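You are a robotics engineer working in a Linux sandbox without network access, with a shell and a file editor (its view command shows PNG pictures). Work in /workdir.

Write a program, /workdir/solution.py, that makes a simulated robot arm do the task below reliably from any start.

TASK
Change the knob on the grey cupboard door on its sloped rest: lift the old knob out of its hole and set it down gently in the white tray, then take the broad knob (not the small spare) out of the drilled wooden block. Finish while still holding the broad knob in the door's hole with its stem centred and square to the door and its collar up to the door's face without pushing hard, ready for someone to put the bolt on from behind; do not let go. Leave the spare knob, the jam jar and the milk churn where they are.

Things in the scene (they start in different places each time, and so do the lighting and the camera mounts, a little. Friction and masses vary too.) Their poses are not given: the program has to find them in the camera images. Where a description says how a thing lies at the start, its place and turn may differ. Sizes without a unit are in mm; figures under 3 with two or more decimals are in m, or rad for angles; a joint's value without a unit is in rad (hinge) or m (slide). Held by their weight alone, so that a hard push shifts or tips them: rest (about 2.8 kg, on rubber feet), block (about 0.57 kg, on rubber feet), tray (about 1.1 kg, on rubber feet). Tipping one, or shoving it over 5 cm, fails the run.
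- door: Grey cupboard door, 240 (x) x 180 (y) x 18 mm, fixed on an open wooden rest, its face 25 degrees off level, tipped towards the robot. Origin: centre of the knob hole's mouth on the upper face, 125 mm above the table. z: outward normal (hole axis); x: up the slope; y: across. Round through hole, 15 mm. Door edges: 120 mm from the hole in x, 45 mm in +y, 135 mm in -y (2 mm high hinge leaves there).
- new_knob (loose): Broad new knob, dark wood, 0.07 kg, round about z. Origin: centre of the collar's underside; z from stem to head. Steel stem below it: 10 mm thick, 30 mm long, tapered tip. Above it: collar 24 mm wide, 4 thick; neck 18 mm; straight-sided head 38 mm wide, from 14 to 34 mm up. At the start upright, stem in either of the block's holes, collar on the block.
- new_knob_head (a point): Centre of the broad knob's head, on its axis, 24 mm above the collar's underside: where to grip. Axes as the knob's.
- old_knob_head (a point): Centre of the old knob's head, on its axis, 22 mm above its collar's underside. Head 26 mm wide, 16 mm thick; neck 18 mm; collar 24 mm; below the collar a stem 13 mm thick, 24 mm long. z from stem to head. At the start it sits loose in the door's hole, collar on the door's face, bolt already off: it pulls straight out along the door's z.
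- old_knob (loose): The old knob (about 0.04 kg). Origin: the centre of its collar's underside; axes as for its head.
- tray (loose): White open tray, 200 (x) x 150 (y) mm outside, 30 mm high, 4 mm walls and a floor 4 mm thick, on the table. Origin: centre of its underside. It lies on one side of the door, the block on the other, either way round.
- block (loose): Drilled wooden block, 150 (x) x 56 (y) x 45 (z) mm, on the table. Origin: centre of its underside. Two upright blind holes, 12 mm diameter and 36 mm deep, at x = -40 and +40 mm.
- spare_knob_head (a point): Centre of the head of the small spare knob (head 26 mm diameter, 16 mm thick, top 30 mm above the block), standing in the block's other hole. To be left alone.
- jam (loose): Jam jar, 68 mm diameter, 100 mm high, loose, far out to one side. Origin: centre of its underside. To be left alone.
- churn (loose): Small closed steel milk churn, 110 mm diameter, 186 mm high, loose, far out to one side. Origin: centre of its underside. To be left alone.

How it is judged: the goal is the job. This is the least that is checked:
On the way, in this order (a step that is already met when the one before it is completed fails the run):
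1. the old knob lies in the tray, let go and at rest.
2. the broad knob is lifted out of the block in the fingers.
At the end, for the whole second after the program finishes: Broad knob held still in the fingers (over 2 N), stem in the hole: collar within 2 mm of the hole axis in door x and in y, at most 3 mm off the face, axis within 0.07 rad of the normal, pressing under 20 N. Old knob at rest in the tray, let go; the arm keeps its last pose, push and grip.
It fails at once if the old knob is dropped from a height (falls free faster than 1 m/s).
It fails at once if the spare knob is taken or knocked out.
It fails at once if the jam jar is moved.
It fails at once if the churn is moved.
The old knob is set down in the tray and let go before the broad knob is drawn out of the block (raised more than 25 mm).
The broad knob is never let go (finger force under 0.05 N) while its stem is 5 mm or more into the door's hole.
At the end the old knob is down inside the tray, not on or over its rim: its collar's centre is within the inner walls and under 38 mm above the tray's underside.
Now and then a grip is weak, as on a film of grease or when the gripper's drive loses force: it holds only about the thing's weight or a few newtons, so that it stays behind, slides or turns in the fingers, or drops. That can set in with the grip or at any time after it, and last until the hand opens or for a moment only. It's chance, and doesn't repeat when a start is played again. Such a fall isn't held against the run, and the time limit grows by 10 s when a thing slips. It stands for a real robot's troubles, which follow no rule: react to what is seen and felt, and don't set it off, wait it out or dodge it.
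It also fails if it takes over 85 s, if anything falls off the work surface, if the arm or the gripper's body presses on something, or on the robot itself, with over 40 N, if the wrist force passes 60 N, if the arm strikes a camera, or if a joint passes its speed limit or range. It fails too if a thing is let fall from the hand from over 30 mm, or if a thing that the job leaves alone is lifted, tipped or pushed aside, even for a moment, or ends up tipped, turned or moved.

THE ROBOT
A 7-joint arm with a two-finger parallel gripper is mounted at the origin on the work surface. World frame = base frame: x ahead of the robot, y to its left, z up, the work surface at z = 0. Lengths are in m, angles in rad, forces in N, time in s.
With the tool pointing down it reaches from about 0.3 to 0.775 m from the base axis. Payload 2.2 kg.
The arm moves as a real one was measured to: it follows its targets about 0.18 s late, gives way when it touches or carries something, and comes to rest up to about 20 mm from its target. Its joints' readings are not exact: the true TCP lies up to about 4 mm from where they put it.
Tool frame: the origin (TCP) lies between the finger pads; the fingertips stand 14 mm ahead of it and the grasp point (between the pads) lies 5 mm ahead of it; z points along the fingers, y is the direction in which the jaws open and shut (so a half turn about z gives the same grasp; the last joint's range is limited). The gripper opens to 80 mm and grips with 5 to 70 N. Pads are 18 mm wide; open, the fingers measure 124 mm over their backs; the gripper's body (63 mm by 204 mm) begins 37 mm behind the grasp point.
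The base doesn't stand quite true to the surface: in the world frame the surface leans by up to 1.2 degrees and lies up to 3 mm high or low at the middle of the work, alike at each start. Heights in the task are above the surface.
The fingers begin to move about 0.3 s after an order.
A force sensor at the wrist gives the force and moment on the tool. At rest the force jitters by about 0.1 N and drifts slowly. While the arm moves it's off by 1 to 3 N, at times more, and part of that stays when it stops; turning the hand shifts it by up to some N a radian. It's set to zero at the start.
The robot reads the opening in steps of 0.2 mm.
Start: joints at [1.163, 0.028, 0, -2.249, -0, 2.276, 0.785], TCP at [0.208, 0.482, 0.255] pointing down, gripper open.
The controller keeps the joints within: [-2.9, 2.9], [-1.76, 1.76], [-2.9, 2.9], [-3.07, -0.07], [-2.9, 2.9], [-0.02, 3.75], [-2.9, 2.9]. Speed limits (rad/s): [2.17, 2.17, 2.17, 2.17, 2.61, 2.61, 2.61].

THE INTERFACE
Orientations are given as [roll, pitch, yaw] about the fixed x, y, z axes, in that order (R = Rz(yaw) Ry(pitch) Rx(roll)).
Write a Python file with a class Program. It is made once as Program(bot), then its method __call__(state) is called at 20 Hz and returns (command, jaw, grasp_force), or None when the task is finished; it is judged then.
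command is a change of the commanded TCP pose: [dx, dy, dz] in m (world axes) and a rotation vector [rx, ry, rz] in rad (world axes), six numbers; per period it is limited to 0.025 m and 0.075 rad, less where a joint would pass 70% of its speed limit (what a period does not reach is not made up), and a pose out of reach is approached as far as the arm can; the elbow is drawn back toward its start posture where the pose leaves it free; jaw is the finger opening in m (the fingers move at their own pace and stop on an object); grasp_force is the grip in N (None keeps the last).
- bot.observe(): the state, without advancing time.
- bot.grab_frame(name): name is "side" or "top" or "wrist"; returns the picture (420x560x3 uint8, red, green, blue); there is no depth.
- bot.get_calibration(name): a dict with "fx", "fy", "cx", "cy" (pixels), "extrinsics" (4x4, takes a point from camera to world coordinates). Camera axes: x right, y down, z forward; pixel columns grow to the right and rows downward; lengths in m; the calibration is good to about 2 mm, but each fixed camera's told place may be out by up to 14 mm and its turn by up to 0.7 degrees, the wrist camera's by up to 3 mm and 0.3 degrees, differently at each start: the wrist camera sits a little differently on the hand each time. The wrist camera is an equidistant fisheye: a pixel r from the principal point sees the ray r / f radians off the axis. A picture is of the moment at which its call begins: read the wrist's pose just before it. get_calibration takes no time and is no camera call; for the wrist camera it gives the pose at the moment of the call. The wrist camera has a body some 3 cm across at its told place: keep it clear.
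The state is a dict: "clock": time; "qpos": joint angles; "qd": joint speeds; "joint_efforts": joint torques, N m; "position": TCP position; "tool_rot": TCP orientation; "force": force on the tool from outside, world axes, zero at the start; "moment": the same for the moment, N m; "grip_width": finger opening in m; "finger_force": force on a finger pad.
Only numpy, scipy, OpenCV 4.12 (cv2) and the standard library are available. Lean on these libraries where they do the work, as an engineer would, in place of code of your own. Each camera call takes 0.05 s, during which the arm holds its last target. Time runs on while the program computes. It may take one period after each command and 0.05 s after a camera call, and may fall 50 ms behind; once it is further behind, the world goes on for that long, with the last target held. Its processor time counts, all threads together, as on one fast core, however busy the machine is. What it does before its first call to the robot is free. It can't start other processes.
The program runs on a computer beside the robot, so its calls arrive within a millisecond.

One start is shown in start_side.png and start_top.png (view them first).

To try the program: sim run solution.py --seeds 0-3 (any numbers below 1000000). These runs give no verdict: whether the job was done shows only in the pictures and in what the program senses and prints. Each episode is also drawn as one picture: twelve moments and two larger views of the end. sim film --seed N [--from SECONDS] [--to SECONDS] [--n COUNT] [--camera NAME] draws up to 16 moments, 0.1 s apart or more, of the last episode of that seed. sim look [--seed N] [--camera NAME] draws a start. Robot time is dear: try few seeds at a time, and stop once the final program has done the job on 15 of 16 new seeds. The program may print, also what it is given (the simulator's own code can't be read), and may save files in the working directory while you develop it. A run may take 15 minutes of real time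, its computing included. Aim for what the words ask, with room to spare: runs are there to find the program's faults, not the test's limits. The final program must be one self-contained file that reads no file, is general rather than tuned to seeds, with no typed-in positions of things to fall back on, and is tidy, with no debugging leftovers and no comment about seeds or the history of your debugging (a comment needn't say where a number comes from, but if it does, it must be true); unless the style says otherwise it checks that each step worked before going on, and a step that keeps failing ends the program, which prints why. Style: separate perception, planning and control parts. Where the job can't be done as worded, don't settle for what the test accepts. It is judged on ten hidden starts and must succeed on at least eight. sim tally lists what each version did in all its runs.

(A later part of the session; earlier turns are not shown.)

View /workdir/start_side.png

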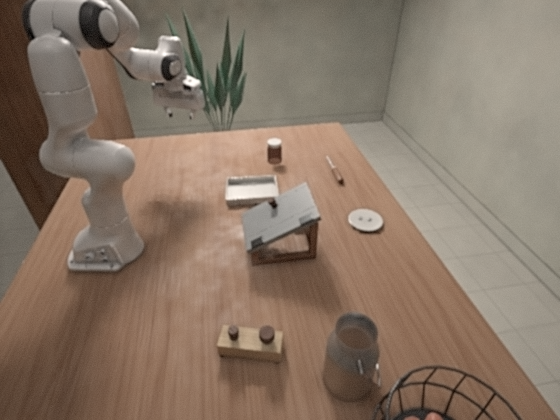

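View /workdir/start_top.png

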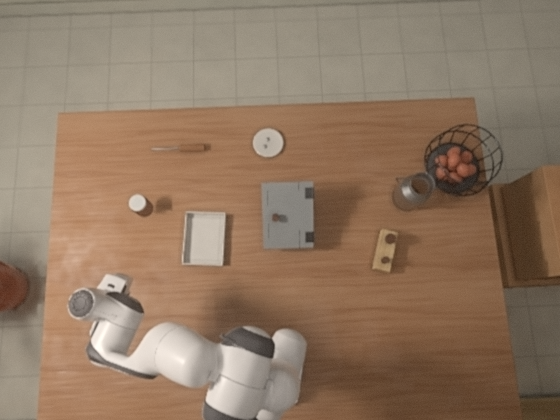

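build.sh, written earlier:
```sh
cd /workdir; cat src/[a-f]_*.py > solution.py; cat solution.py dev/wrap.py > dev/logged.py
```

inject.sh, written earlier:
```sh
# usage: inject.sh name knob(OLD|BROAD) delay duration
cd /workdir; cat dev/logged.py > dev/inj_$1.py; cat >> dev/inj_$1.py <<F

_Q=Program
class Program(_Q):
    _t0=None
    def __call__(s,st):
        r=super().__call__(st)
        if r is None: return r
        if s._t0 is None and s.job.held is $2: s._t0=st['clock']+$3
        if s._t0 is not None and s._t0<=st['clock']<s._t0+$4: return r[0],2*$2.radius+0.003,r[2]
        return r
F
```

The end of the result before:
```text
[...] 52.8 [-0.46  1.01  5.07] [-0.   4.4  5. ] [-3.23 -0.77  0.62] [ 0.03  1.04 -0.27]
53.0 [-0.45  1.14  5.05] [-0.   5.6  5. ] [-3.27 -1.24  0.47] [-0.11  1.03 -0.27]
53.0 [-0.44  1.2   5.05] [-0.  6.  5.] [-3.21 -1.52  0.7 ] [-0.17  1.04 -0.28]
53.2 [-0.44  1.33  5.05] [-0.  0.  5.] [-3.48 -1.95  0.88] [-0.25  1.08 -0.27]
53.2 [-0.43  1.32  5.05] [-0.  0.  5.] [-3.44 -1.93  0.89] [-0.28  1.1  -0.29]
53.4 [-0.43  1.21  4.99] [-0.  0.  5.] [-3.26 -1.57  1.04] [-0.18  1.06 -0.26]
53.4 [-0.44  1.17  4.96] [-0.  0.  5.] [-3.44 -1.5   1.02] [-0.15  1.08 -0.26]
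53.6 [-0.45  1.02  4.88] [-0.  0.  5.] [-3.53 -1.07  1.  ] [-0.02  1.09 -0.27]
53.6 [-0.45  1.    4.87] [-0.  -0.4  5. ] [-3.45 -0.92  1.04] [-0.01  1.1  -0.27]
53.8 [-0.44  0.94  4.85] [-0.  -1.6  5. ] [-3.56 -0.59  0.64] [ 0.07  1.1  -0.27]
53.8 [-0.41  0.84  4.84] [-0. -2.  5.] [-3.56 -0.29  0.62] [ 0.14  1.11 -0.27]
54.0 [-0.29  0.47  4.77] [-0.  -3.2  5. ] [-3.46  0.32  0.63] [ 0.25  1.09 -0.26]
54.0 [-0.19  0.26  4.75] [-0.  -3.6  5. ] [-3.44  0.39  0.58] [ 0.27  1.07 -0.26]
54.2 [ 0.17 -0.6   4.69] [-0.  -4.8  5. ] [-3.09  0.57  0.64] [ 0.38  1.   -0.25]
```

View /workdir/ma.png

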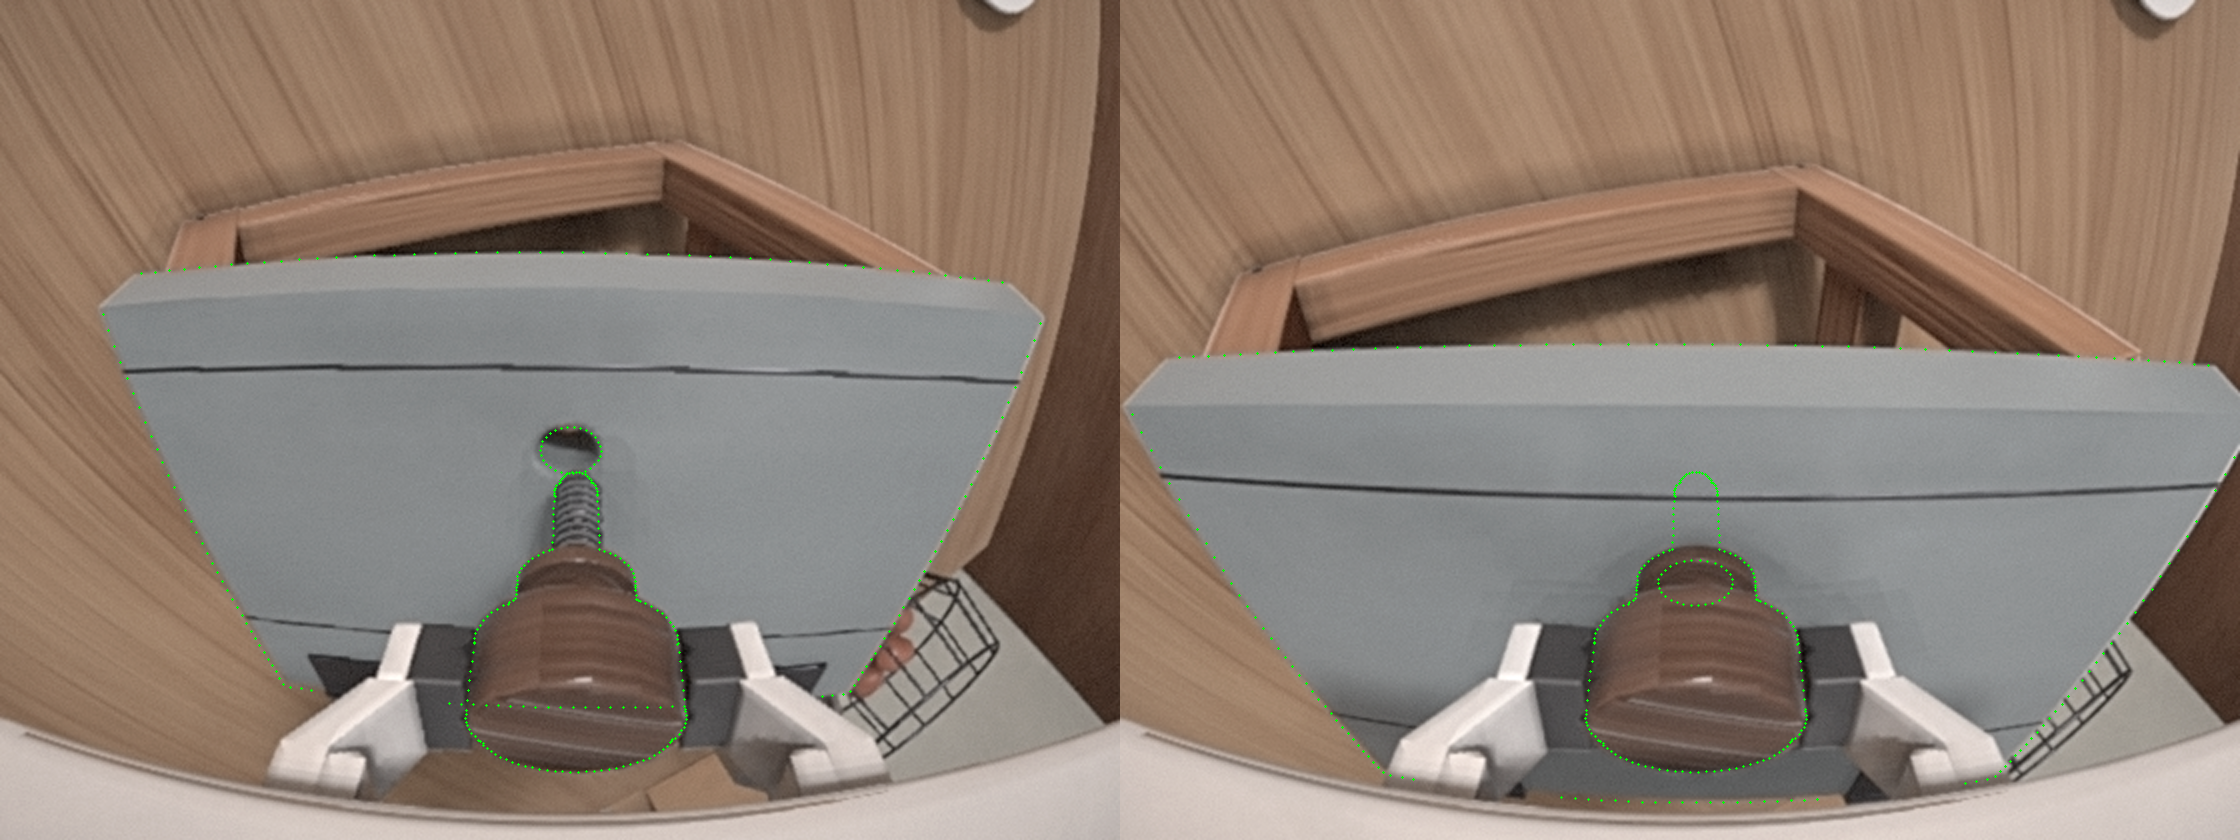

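```bash
cd /workdir && cat build.sh && wc -l src/* && cat src/a_common.py src/b_percept.py
```

```bash
cd /workdir && cat src/c_find.py
```

```bash
cd /workdir && cat src/d_plan.py src/e_control.py
```

```bash
cd /workdir && cat src/f_task.py; cat dev/wrap.py dev/lib.py dev/inject.sh dev/haptic.py
```

```text
cd /workdir; cat src/[a-f]_*.py > solution.py; cat solution.py dev/wrap.py > dev/logged.py
cat dev/logged.py dev/haptic.py > dev/logged_h.py
  163 src/a_common.py
  208 src/b_percept.py
  323 src/c_find.py
  187 src/d_plan.py
  195 src/e_control.py
  426 src/f_task.py
 1502 total
"""Change the knob on the cupboard door.

PERCEPTION  finds things roughly in the top camera, then fits their outlines in the wrist camera.
PLANNING    chooses hand turns and routes that keep clear of what stands about.
CONTROL     tracks poses despite the arm's lag and joint friction, and makes guarded moves.
TASK        strings the steps together, checks each one and recovers from slips.

Poses are 4x4 matrices; units are m, rad, N and s.
"""
from collections import deque, namedtuple

import cv2
import numpy as np
from scipy.optimize import least_squares
from scipy.spatial.transform import Rotation

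cv2.setNumThreads(0)

# ======================================================================================
# SIZES AND GEOMETRY
# ======================================================================================

# A knob is a stack of cylinders (radius, from z, to z) in its collar's frame. Its wood and its
# steel are given as they look: the heads are slightly faceted and bevelled, the stems tapered.
Knob = namedtuple("Knob", "name wood steel radius head_z stem")
NECK_AND_COLLAR = ((0.009, 0.004, 0.014), (0.012, 0.0003, 0.0037))
OLD = Knob("old knob", ((0.0129, 0.016, 0.028), (0.0112, 0.014, 0.030)) + NECK_AND_COLLAR,
           ((0.0065, -0.021, 0.0), (0.0053, -0.024, 0.0)), 0.013, 0.022, 0.024)
BROAD = Knob("broad knob", ((0.019, 0.016, 0.032), (0.017, 0.014, 0.034)) + NECK_AND_COLLAR,
             ((0.005, -0.027, 0.0), (0.0038, -0.030, 0.0)), 0.019, 0.024, 0.030)
SPARE_RADIUS, SPARE_HEIGHT = 0.013, 0.030

DOOR_SLOPE, DOOR_HEIGHT = np.radians(25), 0.125
DOOR_X, DOOR_Y, DOOR_THICKNESS = (-0.120, 0.120), (-0.135, 0.045), 0.018
TRAY_HALF, TRAY_HEIGHT, TRAY_FLOOR = (0.100, 0.075), 0.030, 0.004
BLOCK_HALF, BLOCK_HEIGHT, BLOCK_HOLE_X = (0.075, 0.028), 0.045, 0.040
JAR_RADIUS, JAR_HEIGHT = 0.034, 0.100
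CHURN_RADIUS, CHURN_HEIGHT = 0.055, 0.186

GRASP_Z, TIP_Z, BODY_Z = 0.005, 0.014, -0.032      # along the tool's z
BODY_HALF, PAD_HALF, FINGER_THICKNESS = (0.0315, 0.102), 0.009, 0.022

# The arm's links as modified Denavit-Hartenberg (a, d, alpha), and its joints' limits.
LINKS = ((0, 0.333, 0), (0, 0, -np.pi / 2), (0, 0.316, np.pi / 2), (0.0825, 0, np.pi / 2),
         (-0.0825, 0.384, -np.pi / 2), (0, 0, np.pi / 2), (0.088, 0, np.pi / 2))
JOINT_LOW = np.array([-2.9, -1.76, -2.9, -3.07, -2.9, -0.02, -2.9])
JOINT_HIGH = np.array([2.9, 1.76, 2.9, -0.07, 2.9, 3.75, 2.9])
JOINT_SPEEDS = np.array([2.17] * 4 + [2.61] * 3)
PERIOD = 0.05
UP = np.array([0.0, 0.0, 1.0])


class Failure(Exception):
    """A step that cannot be completed; the message says why."""


class Setback(Exception):
    """A step that went wrong but can be tried again."""


def frame(position=(0, 0, 0), rotvec=(0, 0, 0)):
    pose = np.eye(4)
    pose[:3, :3] = cv2.Rodrigues(np.array(rotvec, float))[0]
    pose[:3, 3] = position
    return pose


def along_z(distance):
    return frame((0, 0, distance))


def about_z(angle):
    return frame(rotvec=(0, 0, angle))


def about_y(angle):
    return frame(rotvec=(0, angle, 0))


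FLIP = frame(rotvec=(np.pi, 0, 0))
inv = np.linalg.inv
norm = np.linalg.norm


def apply(pose, points):
    return np.asarray(points) @ pose[:3, :3].T + pose[:3, 3]


def unit(vectors):
    return vectors / (norm(vectors, axis=-1, keepdims=True) + 1e-12)


def difference(a, b):
    """The shift and rotation vector, in world axes, that take pose b to pose a."""
    return np.r_[a[:3, 3] - b[:3, 3], Rotation.from_matrix(a[:3, :3] @ b[:3, :3].T).as_rotvec()]


def displaced(pose, change):
    """The pose after a shift and a turn about its own origin, both in world axes."""
    result = frame(pose[:3, 3] + change[:3], change[3:])
    result[:3, :3] = result[:3, :3] @ pose[:3, :3]
    return result


def shifted(pose, shift):
    return displaced(pose, np.r_[shift, 0, 0, 0])


def angle_between(a, b):
    return np.arctan2(norm(np.cross(a, b)), np.dot(a, b))


def pointed(pose, axis):
    """The pose turned the shortest way about its origin so that its z lies along axis."""
    turn = unit(np.cross(pose[:3, 2], axis)) * angle_between(pose[:3, 2], axis)
    return displaced(pose, np.r_[0, 0, 0, turn])


def heading(pose):
    return np.arctan2(pose[1, 0], pose[0, 0])


def tool_pose(state):
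    return frame(state["position"], Rotation.from_euler("xyz", state["tool_rot"]).as_rotvec())


LINK_OFFSETS = [frame((a, 0, 0), (alpha, 0, 0)) @ along_z(d) for a, d, alpha in LINKS]
TOOL_OFFSET = frame((0, 0, 0.2056), (0, 0, -np.pi / 4))


def kinematics(joints):
    """The links' poses, the tool's pose and its Jacobian."""
    links, pose = np.zeros((7, 4, 4)), np.eye(4)
    for i, angle in enumerate(joints):
        links[i] = pose = pose @ LINK_OFFSETS[i] @ about_z(angle)
    tool, axes = pose @ TOOL_OFFSET, links[:, :3, 2]
    return links, tool, np.vstack([np.cross(axes, tool[:3, 3] - links[:, :3, 3]).T, axes.T])


def head_of(knob, pose):
    return apply(pose, knob.head_z * UP)


def rim_points(knob):
    """Points on the rims of a knob's parts, which between them bound it."""
    angles = np.arange(12) * np.pi / 6
    return np.array([(radius * np.cos(a), radius * np.sin(a), z)
                     for radius, *ends in knob.wood + knob.steel for z in ends for a in angles])


def over(pose, half, point, margin=0.0):
    """Whether the point is over a rectangle of the given half sizes centred on the pose."""
    return bool((np.abs(apply(inv(pose), point)[:2]) < np.array(half) + margin).all())


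def hand_boxes(width, body_z=BODY_Z):
    """The gripper's body and fingers as (low corner, high corner) in the tool frame."""
    inner, outer, x = width / 2, width / 2 + FINGER_THICKNESS, PAD_HALF + 0.002
    return [((-BODY_HALF[0], -BODY_HALF[1], -0.11), (*BODY_HALF, body_z)),
            ((-x, inner, BODY_Z), (x, outer, TIP_Z)),
            ((-x, -outer, BODY_Z), (x, -inner, TIP_Z))]


# ======================================================================================
# PERCEPTION
# ======================================================================================

# Weights on log(red, green, blue). Wood is warm, paint and steel are not; the knobs are least yellow.
WARMTH = np.array([1.0, 0.0, -1.0], np.float32)
YELLOWNESS = np.array([-0.5, 1.0, -0.5], np.float32)
LIGHTNESS = np.full(3, 1 / 3, np.float32)

# An outline to look for. shape(eye) gives its edge points as seen from the eye; one of the cues
# rises on going outward across it; light is how much brightness counts in placing it exactly.
Outline = namedtuple("Outline", "shape cues light")
Fit = namedtuple("Fit", "pose support")


class View:
    """A picture with its camera model; a wrist picture also has the hand's pose and opening."""

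    BODY_HIDES_TO = -0.042       # the body's front is rounded, so it hides less than its box

    def __init__(self, image, calibration, camera, tool=None, width=None):
        self.rgb = image.astype(np.float32) + 4
        self.focal = np.array([calibration["fx"], calibration["fy"]])
        self.centre = np.array([calibration["cx"], calibration["cy"]])
        self.camera, self.eye, self.tool, self.width = camera, camera[:3, 3], tool, width
        self.blurred = {}

    def project(self, points):
        p = (points - self.eye) @ self.camera[:3, :3]
        if self.tool is None:
            scale = 1 / p[..., 2]
        else:
            off_axis = np.hypot(p[..., 0], p[..., 1]) + 1e-12
            scale = np.arctan2(off_axis, p[..., 2]) / off_axis
        return p[..., :2] * scale[..., None] * self.focal + self.centre

    def log_colour(self, blur):
        if blur not in self.blurred:
            self.blurred[blur] = np.log(cv2.GaussianBlur(self.rgb, (0, 0), blur))
        return self.blurred[blur]

    def shows(self, points, hand_hides=True):
        """Which of the points fall inside the picture and clear of the hand."""
        pixels = self.project(points)
        seen = ((pixels > 4) & (pixels < np.array(self.rgb.shape[1::-1]) - 5)).all(-1)
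        if self.tool is not None and hand_hides:
            to_tool = inv(self.tool)
            eye = apply(to_tool, self.eye)
            rays = apply(to_tool, points) - eye + 1e-12
            for low, high in hand_boxes(self.width - 0.002, self.BODY_HIDES_TO):
                a, b = (np.array(low) - eye) / rays, (np.array(high) - eye) / rays
                enter, leave = np.minimum(a, b).max(-1), np.maximum(a, b).min(-1)
                seen &= ~((enter < leave) & (leave > 0))
        return seen


def sample(image, pixels):
    """The image at a two-dimensional array of pixel positions."""
    return cv2.remap(image, pixels.astype(np.float32), None, cv2.INTER_LINEAR,
                     borderMode=cv2.BORDER_REPLICATE)


# ---- Edges. Each is an array (n, 3, 3) of point, tangent and outward direction. ----

def line_edge(start, end, outward, step=0.005):
    start, end = np.array(start, float), np.array(end, float)
    count = max(int(norm(end - start) / step), 1)
    points = start + ((np.arange(count) + 0.5) / count)[:, None] * (end - start)
    return np.stack(np.broadcast_arrays(points, unit(end - start), np.array(outward, float)), 1)


def rectangle_edge(xs, ys, z):
    return np.concatenate(
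        [line_edge((x, ys[0], z), (x, ys[1], z), (side, 0, 0)) for x, side in zip(xs, (-1, 1))]
        + [line_edge((xs[0], y, z), (xs[1], y, z), (0, side, 0)) for y, side in zip(ys, (-1, 1))])


def circle_edge(radius, z, count):
    angles = np.arange(count) * 2 * np.pi / count
    x, y, zero = np.cos(angles), np.sin(angles), np.zeros(count)
    return np.array([(radius * x, radius * y, zero + z), (-y, x, zero), (x, y, zero)]).transpose(2, 0, 1)


def meets_cylinders(eye, points, cylinders):
    """Which sight lines from the eye through the points meet a stack of cylinders on the z axis."""
    rays = points - eye + 1e-12
    a, b = (rays[..., :2] ** 2).sum(-1), rays[..., :2] @ eye[:2]
    hit = np.zeros(a.shape, bool)
    for radius, low, high in cylinders:
        root = b * b - a * (eye[:2] @ eye[:2] - radius ** 2)
        half = np.sqrt(np.maximum(root, 0))
        t0, t1 = (low - eye[2]) / rays[..., 2], (high - eye[2]) / rays[..., 2]
        hit |= (root > 0) & (np.maximum((-b - half) / a, np.minimum(t0, t1))
                             < np.minimum((-b + half) / a, np.maximum(t0, t1)))
    return hit


def silhouette(cylinders, whole, eye):
    """The part that some cylinders have in the silhouette of the whole stack."""
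    pieces = []
    for radius, low, high in cylinders:
        pieces += [circle_edge(radius, z, int(radius * 3000) + 20) for z in (low, high)]
        if norm(eye[:2]) > 1.5 * radius:
            spread = np.arccos(radius / norm(eye[:2]))
            for angle in np.arctan2(eye[1], eye[0]) + np.array([spread, -spread]):
                radial = np.array([np.cos(angle), np.sin(angle), 0])
                pieces.append(line_edge(radius * radial + low * UP, radius * radial + high * UP,
                                        radial, 0.002))
    edge = np.concatenate(pieces)
    across = unit(np.cross(edge[:, 1], edge[:, 0] - eye)) * 0.0002
    first, second = (meets_cylinders(eye, edge[:, 0] + step, whole) for step in (across, -across))
    edge[:, 2] = unit(np.where(first[:, None], -across, across))
    return edge[first != second]


# ---- Fitting outlines to a picture. ----

def outline_in_picture(view, pose, outline, hand_hides=True):
    """The visible points of an outline, with their pixels and outward unit normals."""
    edge = outline.shape(apply(inv(pose), view.eye))
    edge = edge[view.shows(apply(pose, edge[:, 0]), hand_hides)]
    pixels = view.project(apply(pose, edge[:, 0]))
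    tangents = unit(view.project(apply(pose, edge[:, 0] + 1e-4 * edge[:, 1])) - pixels)
    outward = view.project(apply(pose, edge[:, 0] + 1e-4 * edge[:, 2])) - pixels
    normals = tangents[:, ::-1] * (1, -1)
    return edge[:, 0], pixels, normals * np.sign((normals * outward).sum(1))[:, None]


def find_edges(view, pixels, normals, reach, outline):
    """How far along each normal the picture's edge lies, and whether there is one."""
    offsets = np.arange(-2 * reach - 6, 2 * reach + 7) / 2
    lines = pixels[:, None] + offsets[:, None] * normals[:, None]
    sideways = (normals[:, ::-1] * (1, -1))[:, None]
    profile = sum(sample(view.rgb, lines + k * sideways) for k in (-1.0, 0.0, 1.0)) / 3
    smooth = np.log(cv2.blur(profile, (3, 1)))
    rise = ((smooth[:, 9:-3] - smooth[:, 3:-9]) @ np.array(outline.cues).T).max(2)
    best = (rise * np.exp(-0.5 * (offsets[6:-6] / reach) ** 2)).argmax(1)

    rows = np.arange(len(pixels))
    window = profile[rows[:, None], best[:, None] + np.arange(13)]
    window = window - (1 - outline.light) * window.mean(2, keepdims=True)
    inside, outside = window[:, :3].mean(1), window[:, -3:].mean(1)
    step = outside - inside
    share = ((window[:, 3:-3] - inside[:, None]) * step[:, None]).sum(2) / (
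        (step ** 2).sum(1)[:, None] + 1e-6)
    return offsets[6:-6][best] + (0.5 - np.clip(share, 0, 1)).sum(1) / 2, rise[rows, best] > 0.05


def fit_outlines(view, guess, outlines, spread, reaches, pivot=0.0, hand_hides=True):
    """Refine a pose so that outlines lie on the picture's edges; support is the share that do.

    spread is how far the guess may be out, as shift and turn in its own axes, about z = pivot.
    reaches are the distances in pixels over which edges are sought in successive rounds.
    """
    spread, x = np.array(spread, float), np.zeros(6)

    def pose_of(x):
        change = x * spread
        return guess @ frame(change[:3] + pivot * UP, change[3:]) @ along_z(-pivot)

    for reach in reaches:
        matches, total = [np.zeros((0, 6))], 0
        for outline in outlines:
            points, pixels, normals = outline_in_picture(view, pose_of(x), outline, hand_hides)
            if len(points):
                offsets, found = find_edges(view, pixels, normals, reach, outline)
                matches.append(np.c_[points, normals, (pixels * normals).sum(1) + offsets][found])
                total += len(points)
        points, normals, wanted = np.split(np.concatenate(matches), (3, 5), axis=1)
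        if len(points) < 10:
            return Fit(guess, 0.0)

        def misses(x):
            return (view.project(apply(pose_of(x), points)) * normals).sum(1) - wanted[:, 0]

        def residuals(x):
            miss = misses(x) / max(reach / 4, 0.7)
            return np.r_[0.7 * np.sign(miss) * np.sqrt(np.log1p(miss ** 2)), x]

        x = least_squares(residuals, x, method="lm", xtol=1e-3, ftol=1e-3, max_nfev=60).x
    return Fit(pose_of(x), (np.abs(misses(x)) < 1.3).sum() / total)


def shift_grid(pose, axes, distance, step):
    """World shifts on a square grid spanned by two of the pose's axes."""
    steps = np.arange(-round(distance / step), round(distance / step) + 1) * step
    return np.stack(np.meshgrid(steps, steps), -1).reshape(-1, 2) @ pose[:3, axes].T


def search_outlines(view, guesses, shifts, outlines, hand_hides=True):
    """The best match among all shifts of all guesses; support is its mean contrast."""
    image, best = view.log_colour(1.5), Fit(guesses[0], -1.0)
    for guess in guesses:
        total, count = 0.0, 0
        for outline in outlines:
            points, _, normals = outline_in_picture(view, guess, outline, hand_hides)
            if len(points):
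                stride = max(len(points) // 50, 1)
                pixels = view.project(apply(guess, points[::stride]) + shifts[:, None])
                step = 3 * normals[::stride]
                rise = (sample(image, pixels + step) - sample(image, pixels - step)) @ np.array(outline.cues).T
                total += np.clip(rise.max(2), -0.1, 0.3).mean(1) * len(points)
                count += len(points)
        if count >= 15 and total.max() / count > best.support:
            best = Fit(shifted(guess, shifts[total.argmax()]), total.max() / count)
    return best
```

```text
# ---- Taking pictures. ----

def pad_edge(width):
    """The outline of the two dark finger pads from the wrist camera's side, in the tool frame."""
    x, back, front, pieces = 0.00965, -0.0028, 0.0095, []
    for side in (1, -1):
        inner, outer = side * (width / 2 + 0.003), side * (width / 2 + 0.0088)
        pieces += [line_edge((x, inner, front), (x, outer, front), (0, 0, 1), 0.001),
                   line_edge((x, outer, back), (x, outer, front), (0, side, 0), 0.001),
                   line_edge((x, outer, back), (-x, outer, back), (0, side, 0), 0.0015),
                   line_edge((-x, inner, back), (-x, outer, back), (-1, 0, 0), 0.001)]
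    return np.concatenate(pieces)


class Eyes:
    """Takes pictures, with the wrist camera's told place corrected by the sight of the pads."""

    def __init__(self, bot):
        self.bot = bot
        self.mount = inv(tool_pose(bot.observe())) @ bot.get_calibration("wrist")["extrinsics"]

    def fixed(self, name):
        calibration = self.bot.get_calibration(name)
        return View(self.bot.grab_frame(name), calibration, np.array(calibration["extrinsics"]))

    def wrist(self):
        state, calibration = self.bot.observe(), self.bot.get_calibration("wrist")
        tool = tool_pose(state)
        return View(self.bot.grab_frame("wrist"), calibration, tool @ self.mount, tool,
                    state["grip_width"])

    def calibrate(self):
        """Correct the camera's mount; False if the pads could not be made out."""
        view = self.wrist()
        pads = Outline(lambda _: pad_edge(view.width), [LIGHTNESS], 1.0)
        fit = fit_outlines(view, view.tool, [pads], [0.002] * 3 + [0.003] * 3, (12, 6, 3, 2),
                           hand_hides=False)
        if fit.support < 0.55 or norm(fit.pose[:3, 3] - view.tool[:3, 3]) > 0.007:
            return False
        self.mount = inv(fit.pose) @ view.camera
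        return True


# ---- Finding things roughly, from above. ----

class PlanView:
    """A picture redrawn as seen from straight above, true to scale at a chosen height."""

    CELL = 0.004

    def __init__(self, view):
        self.view, self.colour = view, view.log_colour(0.7)
        self.x, self.y = np.meshgrid(np.arange(0.2, 0.86, self.CELL),
                                     np.arange(-0.74, 0.74, self.CELL), indexing="ij")
        seen = view.shows(np.dstack([self.x, self.y, 0 * self.x])[::4, ::4])
        self.table = np.median(self.at_height(0.0)[::4, ::4][seen], axis=0)

    def at_height(self, z):
        points = np.dstack([self.x, self.y, np.full_like(self.x, z)])
        return sample(self.colour, self.view.project(points))

    def features(self, z):
        """Greyness, lightness and paleness at height z, each zero for the bare table."""
        colour = self.at_height(z) - self.table
        return -(colour @ WARMTH) / (self.table @ WARMTH), colour @ LIGHTNESS, colour @ (LIGHTNESS + 4 * YELLOWNESS)

    def patch(self, yaw, half):
        """A square of coordinates in the frame of a thing turned by yaw."""
        steps = np.arange(-round(half / self.CELL), round(half / self.CELL) + 1) * self.CELL
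        x, y = np.meshgrid(steps, steps, indexing="ij")
        return np.cos(yaw) * x + np.sin(yaw) * y, np.cos(yaw) * y - np.sin(yaw) * x

    @staticmethod
    def contrast(feature, inside, outside):
        kernel = (inside / inside.sum() - outside / outside.sum()).astype(np.float32)
        return cv2.filter2D(feature, -1, kernel, borderType=cv2.BORDER_REPLICATE)

    def away_from(self, pose, distance):
        return np.hypot(self.x - pose[0, 3], self.y - pose[1, 3]) > distance

    def best(self, name, score, yaws, allowed, least):
        scores = np.array([np.where(allowed, score(yaw), -1) for yaw in yaws])
        if scores.max() < least:
            raise Failure(f"the {name} is not to be seen from above")
        k, i, j = np.unravel_index(scores.argmax(), scores.shape)
        return frame((self.x[i, j], self.y[i, j], 0), (0, 0, yaws[k]))


def survey(view):
    """Rough poses of the door, tray, block, jar and churn from the top camera."""
    plan = PlanView(view)
    radius = np.hypot(plan.x, plan.y)
    in_reach = (radius > 0.3) & (radius < 0.78) & (plan.x > 0.27)
    half_turn = np.radians(np.arange(-90, 90, 9))

    def box(u, v, half, margin=0.0):
        return (np.abs(u) < half[0] + margin) & (np.abs(v) < half[1] + margin)

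    def whiteness(z):
        grey, light, _ = plan.features(z)
        return np.clip(grey, 0, 0.6) + np.clip(light, 0, 0.5)

    door_grey = np.clip(plan.features(DOOR_HEIGHT)[0], 0, 1)
    door_half, hole_y = (DOOR_X[1], np.ptp(DOOR_Y) / 2), -np.mean(DOOR_Y)

    def door_score(yaw):
        u, v = plan.patch(yaw, 0.175)
        face, knob = box(u, v, door_half), np.hypot(u, v - hole_y) < 0.016
        return plan.contrast(door_grey, face, 0.75 * unit_sum(box(u, v, door_half, 0.015) & ~face)
                             + 0.25 * unit_sum(knob))

    middle = plan.best("door", door_score, np.radians(np.arange(-42, 43, 6)), in_reach, 0.25)
    door = middle @ frame((-0.004, hole_y, DOOR_HEIGHT), (0, -DOOR_SLOPE, 0))
    free = in_reach & plan.away_from(middle, 0.12)

    tray_white = whiteness(TRAY_HEIGHT)

    def tray_score(yaw):
        u, v = plan.patch(yaw, 0.155)
        return plan.contrast(tray_white, box(u, v, TRAY_HALF),
                             box(u, v, TRAY_HALF, 0.02) & ~box(u, v, TRAY_HALF, 0.004))

    tray = plan.best("tray", tray_score, half_turn, free, 0.3)
    free &= plan.away_from(tray, 0.1)

    pale = plan.features(BLOCK_HEIGHT + 0.015)[2]

    def block_score(yaw):
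        u, v = plan.patch(yaw, 0.1)
        holes = [np.hypot(u - x, v) for x in (BLOCK_HOLE_X, -BLOCK_HOLE_X)]
        wood = box(u, v, BLOCK_HALF, -0.002) & (np.minimum(*holes) > 0.022)
        around = box(u, v, BLOCK_HALF, 0.016) & ~box(u, v, BLOCK_HALF, 0.004)
        return (np.minimum(*[plan.contrast(pale, wood, hole < 0.012) for hole in holes])
                + plan.contrast(pale, wood, around))

    other_side = (plan.y - middle[1, 3]) * (tray[1, 3] - middle[1, 3]) < 0
    block = plan.best("block", block_score, half_turn, free & other_side, 0.3)

    outskirts = ((plan.x > 0.27) & (plan.x < 0.74) & (np.abs(plan.y) > 0.25)
                 & (np.abs(plan.y) < 0.66) & plan.away_from(middle, 0.13)
                 & plan.away_from(tray, 0.1) & plan.away_from(block, 0.06))
    r = np.hypot(*plan.patch(0, 0.064))
    lid = plan.contrast(whiteness(JAR_HEIGHT), r < 0.032, (r > 0.038) & (r < 0.05))
    jar = plan.best("jam jar", lambda _: lid, [0.0], outskirts, 0.3)

    grey, light, _ = plan.features(CHURN_HEIGHT)
    around = (r > 0.048) & (r < 0.062)
    mouth = (plan.contrast(np.clip(-light, -0.1, 0.8), r < 0.042, around)
             + plan.contrast(np.clip(grey, -0.2, 0.5), (r > 0.03) & (r < 0.042), around | (r < 0.02)))
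    churn = plan.best("churn", lambda _: mouth, [0.0], outskirts & (plan.y * jar[1, 3] < 0), 0.15)
    return {"door": door, "tray": tray, "block": block, "jar": jar, "churn": churn}


def unit_sum(mask):
    return mask / mask.sum()


# ---- Finding things exactly, with the wrist camera. ----

DOOR_EDGE = rectangle_edge(DOOR_X, DOOR_Y, 0.0)
AT_HINGES = (DOOR_EDGE[:, 2, 1] < 0) & (np.abs(np.abs(DOOR_EDGE[:, 0, 0]) - 0.076) < 0.028)
TRAY_EDGE = rectangle_edge(*[(-h, h) for h in TRAY_HALF], TRAY_HEIGHT)
BLOCK_EDGE = rectangle_edge(*[(-h, h) for h in BLOCK_HALF], BLOCK_HEIGHT)
KNOB_CUE = 0.4 * LIGHTNESS + 4 * YELLOWNESS


def door_edge(eye):
    """The door's silhouette: the edge of its face or, where a side shows, that side's lower edge."""
    edge = DOOR_EDGE[~AT_HINGES]
    side_shows = ((eye - edge[:, 0]) * edge[:, 2]).sum(1) > 0
    edge[side_shows, 0, 2] = -DOOR_THICKNESS
    return edge


DOOR = Outline(door_edge, [WARMTH + 0.15 * LIGHTNESS], 1.0)
DOOR_CLOSE_UP = Outline(door_edge, [WARMTH + 0.3 * LIGHTNESS, WARMTH - 0.3 * LIGHTNESS], 1.0)
TRAY = Outline(lambda _: TRAY_EDGE, [WARMTH - 0.5 * LIGHTNESS], 1.0)
BLOCK = Outline(lambda _: BLOCK_EDGE, [-LIGHTNESS - 4 * YELLOWNESS], 1.0)


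def knob_outlines(knob, on_door, stem_shows=True):
    """Against the grey door the wood is told by hue alone, as its rim shines."""
    whole = knob.wood + knob.steel if stem_shows else knob.wood
    cues, light = ([-WARMTH, 4 * YELLOWNESS], 0.0) if on_door else ([KNOB_CUE, -0.7 * WARMTH], 1.0)
    outlines = [Outline(lambda eye: silhouette(knob.wood, whole, eye), cues, light)]
    if stem_shows:
        outlines.append(Outline(lambda eye: silhouette(knob.steel, whole, eye), [LIGHTNESS, WARMTH], 1.0))
    return outlines


def turns_of(pose, step, count):
    return [pose @ about_z(step * k) for k in range(-count, count + 1)]


def find_door(view, guess):
    rough = search_outlines(view, turns_of(guess, 0.05, 2), shift_grid(guess, (0, 1), 0.048, 0.004), [DOOR])
    return fit_outlines(view, rough.pose, [DOOR], (0.01, 0.01, 0.006, 0.012, 0.012, 0.05), (10, 5, 2))


def refit_door(view, door):
    return fit_outlines(view, door, [DOOR_CLOSE_UP], (0.002,) * 3 + (0.001, 0.002, 0.004), (8, 4, 2))


def find_tray(view, guess):
    rough = search_outlines(view, turns_of(guess, 0.06, 3), shift_grid(guess, (0, 1), 0.036, 0.004), [TRAY])
    return fit_outlines(view, rough.pose, [TRAY], (0.01, 0.01, 0.002, 0.002, 0.002, 0.05), (8, 4, 2))


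def find_block(view, guess):
    rough = search_outlines(view, turns_of(guess, 0.06, 3), shift_grid(guess, (0, 1), 0.033, 0.003), [BLOCK])
    return fit_outlines(view, rough.pose, [BLOCK], (0.01, 0.01, 0.002, 0.002, 0.002, 0.05), (6, 3, 2))


def block_seats(view, block):
    """The seats of the broad knob and of the spare, or None if the two can't be told apart."""
    seats = [block @ frame((x, 0, BLOCK_HEIGHT)) for x in (BLOCK_HOLE_X, -BLOCK_HOLE_X)]
    ring = circle_edge(0.0165, 0.028, 32)[:, 0]          # on a broad head, but beside a small one
    levels = [np.median(sample(view.log_colour(0.8), view.project(apply(seat, ring))[None]) @ KNOB_CUE)
              for seat in seats]
    if abs(levels[0] - levels[1]) < 0.12:
        return None
    return seats if levels[0] < levels[1] else seats[::-1]


def fit_seated_knob(view, knob, seat, on_door, distance):
    """The pose of a knob that stands on its collar within the given distance of the seat."""
    outlines = knob_outlines(knob, on_door, stem_shows=False)
    rough = search_outlines(view, [seat], shift_grid(seat, (0, 1), distance, 0.001), outlines)
    if rough.support < 0.11:
        return Fit(seat, 0.0)
    return fit_outlines(view, rough.pose, outlines, (0.002, 0.002, 0.0005, 0, 0, 0), (4, 2))


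def fit_held_knob(view, knob, in_hand, on_door, stem_shows, may_turn=0.02):
    """A held knob's pose in the tool frame. It can slide, and turn about the jaws' axis."""
    fit = fit_outlines(view, view.tool @ in_hand, knob_outlines(knob, on_door, stem_shows),
                       (0.0015, 0.0005, 0.0015, 0.003, may_turn, 0), (4, 3, 2), knob.head_z)
    return Fit(inv(view.tool) @ fit.pose, fit.support)


def search_held_knob(view, knob, in_hand, on_door, stem_shows):
    """As fit_held_knob, for a knob that may have moved a long way in the fingers."""
    outlines, fits = knob_outlines(knob, on_door, stem_shows), []
    for angle in np.arange(-3, 4) * 0.12 if stem_shows else [0.0]:
        guess = view.tool @ in_hand @ frame(knob.head_z * UP, (0, angle, 0)) @ along_z(-knob.head_z)
        rough = search_outlines(view, [guess], shift_grid(view.tool, (0, 2), 0.015, 0.0015), outlines, False)
        fit = fit_held_knob(view, knob, inv(view.tool) @ rough.pose, on_door, stem_shows, 0.06)
        points = sum(len(outline_in_picture(view, view.tool @ fit.pose, o)[0]) for o in outlines)
        fits.append((fit.support * np.sqrt(points) * (1 + rough.support), fit))
    return max(fits, key=lambda scored: scored[0])[1]


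def knob_in_tray(view, tray):
    """The middle of the knob-coloured patch inside the tray, or None if there is none."""
    xs, ys = (np.arange(-half + 0.006, half - 0.005, 0.001) for half in TRAY_HALF)
    points = apply(tray, np.dstack(np.meshgrid(xs, ys, [0.025])).reshape(len(ys), len(xs), 3))
    colour, seen = sample(view.log_colour(1.5), view.project(points)), view.shows(points)
    if not seen.any():
        return None
    colour = colour - np.median(colour[seen], axis=0)
    patch = seen & (colour @ WARMTH > 0.15) & (colour @ YELLOWNESS < -0.025) & (colour @ LIGHTNESS < -0.25)
    patch = cv2.morphologyEx(patch.astype(np.uint8), cv2.MORPH_OPEN, np.ones((7, 7), np.uint8)) > 0
    return points[patch].mean(0) if patch.sum() > 150 else None


def resting_poses(knob, surface):
    """Ways a loose knob can rest on a surface, with its head over the surface's origin."""
    on_stem_tip = np.pi / 2 - np.arctan2(knob.radius - knob.steel[1][0], knob.stem + knob.wood[0][1])
    turns = [np.eye(4), about_y(np.pi)]
    turns += [about_z(yaw) @ about_y(pitch) for pitch in (np.pi / 2, on_stem_tip)
              for yaw in np.radians(np.arange(0, 360, 15))]
    poses = [turn @ along_z(-knob.head_z) for turn in turns]
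    return [surface @ along_z(-apply(pose, rim_points(knob))[:, 2].min()) @ pose for pose in poses]


def fit_loose_knob(view, knob, guesses, surface, distance):
    outlines = knob_outlines(knob, on_door=False)
    rough = search_outlines(view, guesses, shift_grid(surface, (0, 1), distance, 0.002), outlines)
    fit = fit_outlines(view, rough.pose, outlines, (0.002,) * 3 + (0.08, 0.04, 0), (4, 2), knob.head_z)
    return Fit(fit.pose, fit.support * min(rough.support / 0.18, 1))


def surface_seen(scene, eye, point):
    """The surface on which a knob lies that is seen, from the eye, in line with the point."""
    floors = [(scene["door"] @ frame((0, np.mean(DOOR_Y), 0)), (DOOR_X[1], np.ptp(DOOR_Y) / 2)),
              (scene["block"] @ along_z(BLOCK_HEIGHT), BLOCK_HALF),
              (scene["tray"] @ along_z(TRAY_FLOOR), TRAY_HALF),
              (along_z(table_height(scene)), (np.inf, np.inf))]
    for floor, half in floors:
        a, b = apply(inv(floor), [eye, point])
        hit = a + (b - a) * (0.015 - a[2]) / (b[2] - a[2])
        if (np.abs(hit[:2]) < half).all():
            return floor @ frame((hit[0], hit[1], 0))


def table_height(scene):
    return np.mean([scene["door"][2, 3] - DOOR_HEIGHT, scene["tray"][2, 3], scene["block"][2, 3]])


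def find_loose_knob(view, knob, scene, others):
    """Look over the whole picture for a fallen knob; others are the heads of the other knobs."""
    plan, z = PlanView(view), 0.015
    colour = plan.at_height(z)
    points = np.dstack([plan.x, plan.y, np.full_like(plan.x, z)])
    too_warm = np.maximum((colour - plan.table) @ WARMTH - 0.1, 0)       # the rest and the jam
    likeness = -colour @ KNOB_CUE - 2 * too_warm - 2 * np.maximum(0.15 - colour @ WARMTH, 0)
    r = np.hypot(*plan.patch(0, 0.044))
    blobs = plan.contrast(likeness, r < knob.radius - 0.002, (r > 0.032) & (r < 0.044))
    blobs[~view.shows(points)] = 0
    best, eye = Fit(None, 0.0), view.eye
    for head in others:
        blobs[norm(np.cross(points - eye, unit(head - eye)), axis=-1) < 0.026] = 0
    for _ in range(3):
        peak = np.unravel_index(blobs.argmax(), blobs.shape)
        if blobs[peak] < 0.1 or best.support > 0.75:
            break
        blobs[norm(points - points[peak], axis=-1) < 0.035] = 0
        surface = surface_seen(scene, eye, points[peak])
        fit = fit_loose_knob(view, knob, resting_poses(knob, surface), surface, 0.012)
        best = max(best, fit, key=lambda f: f.support)
    return best
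```

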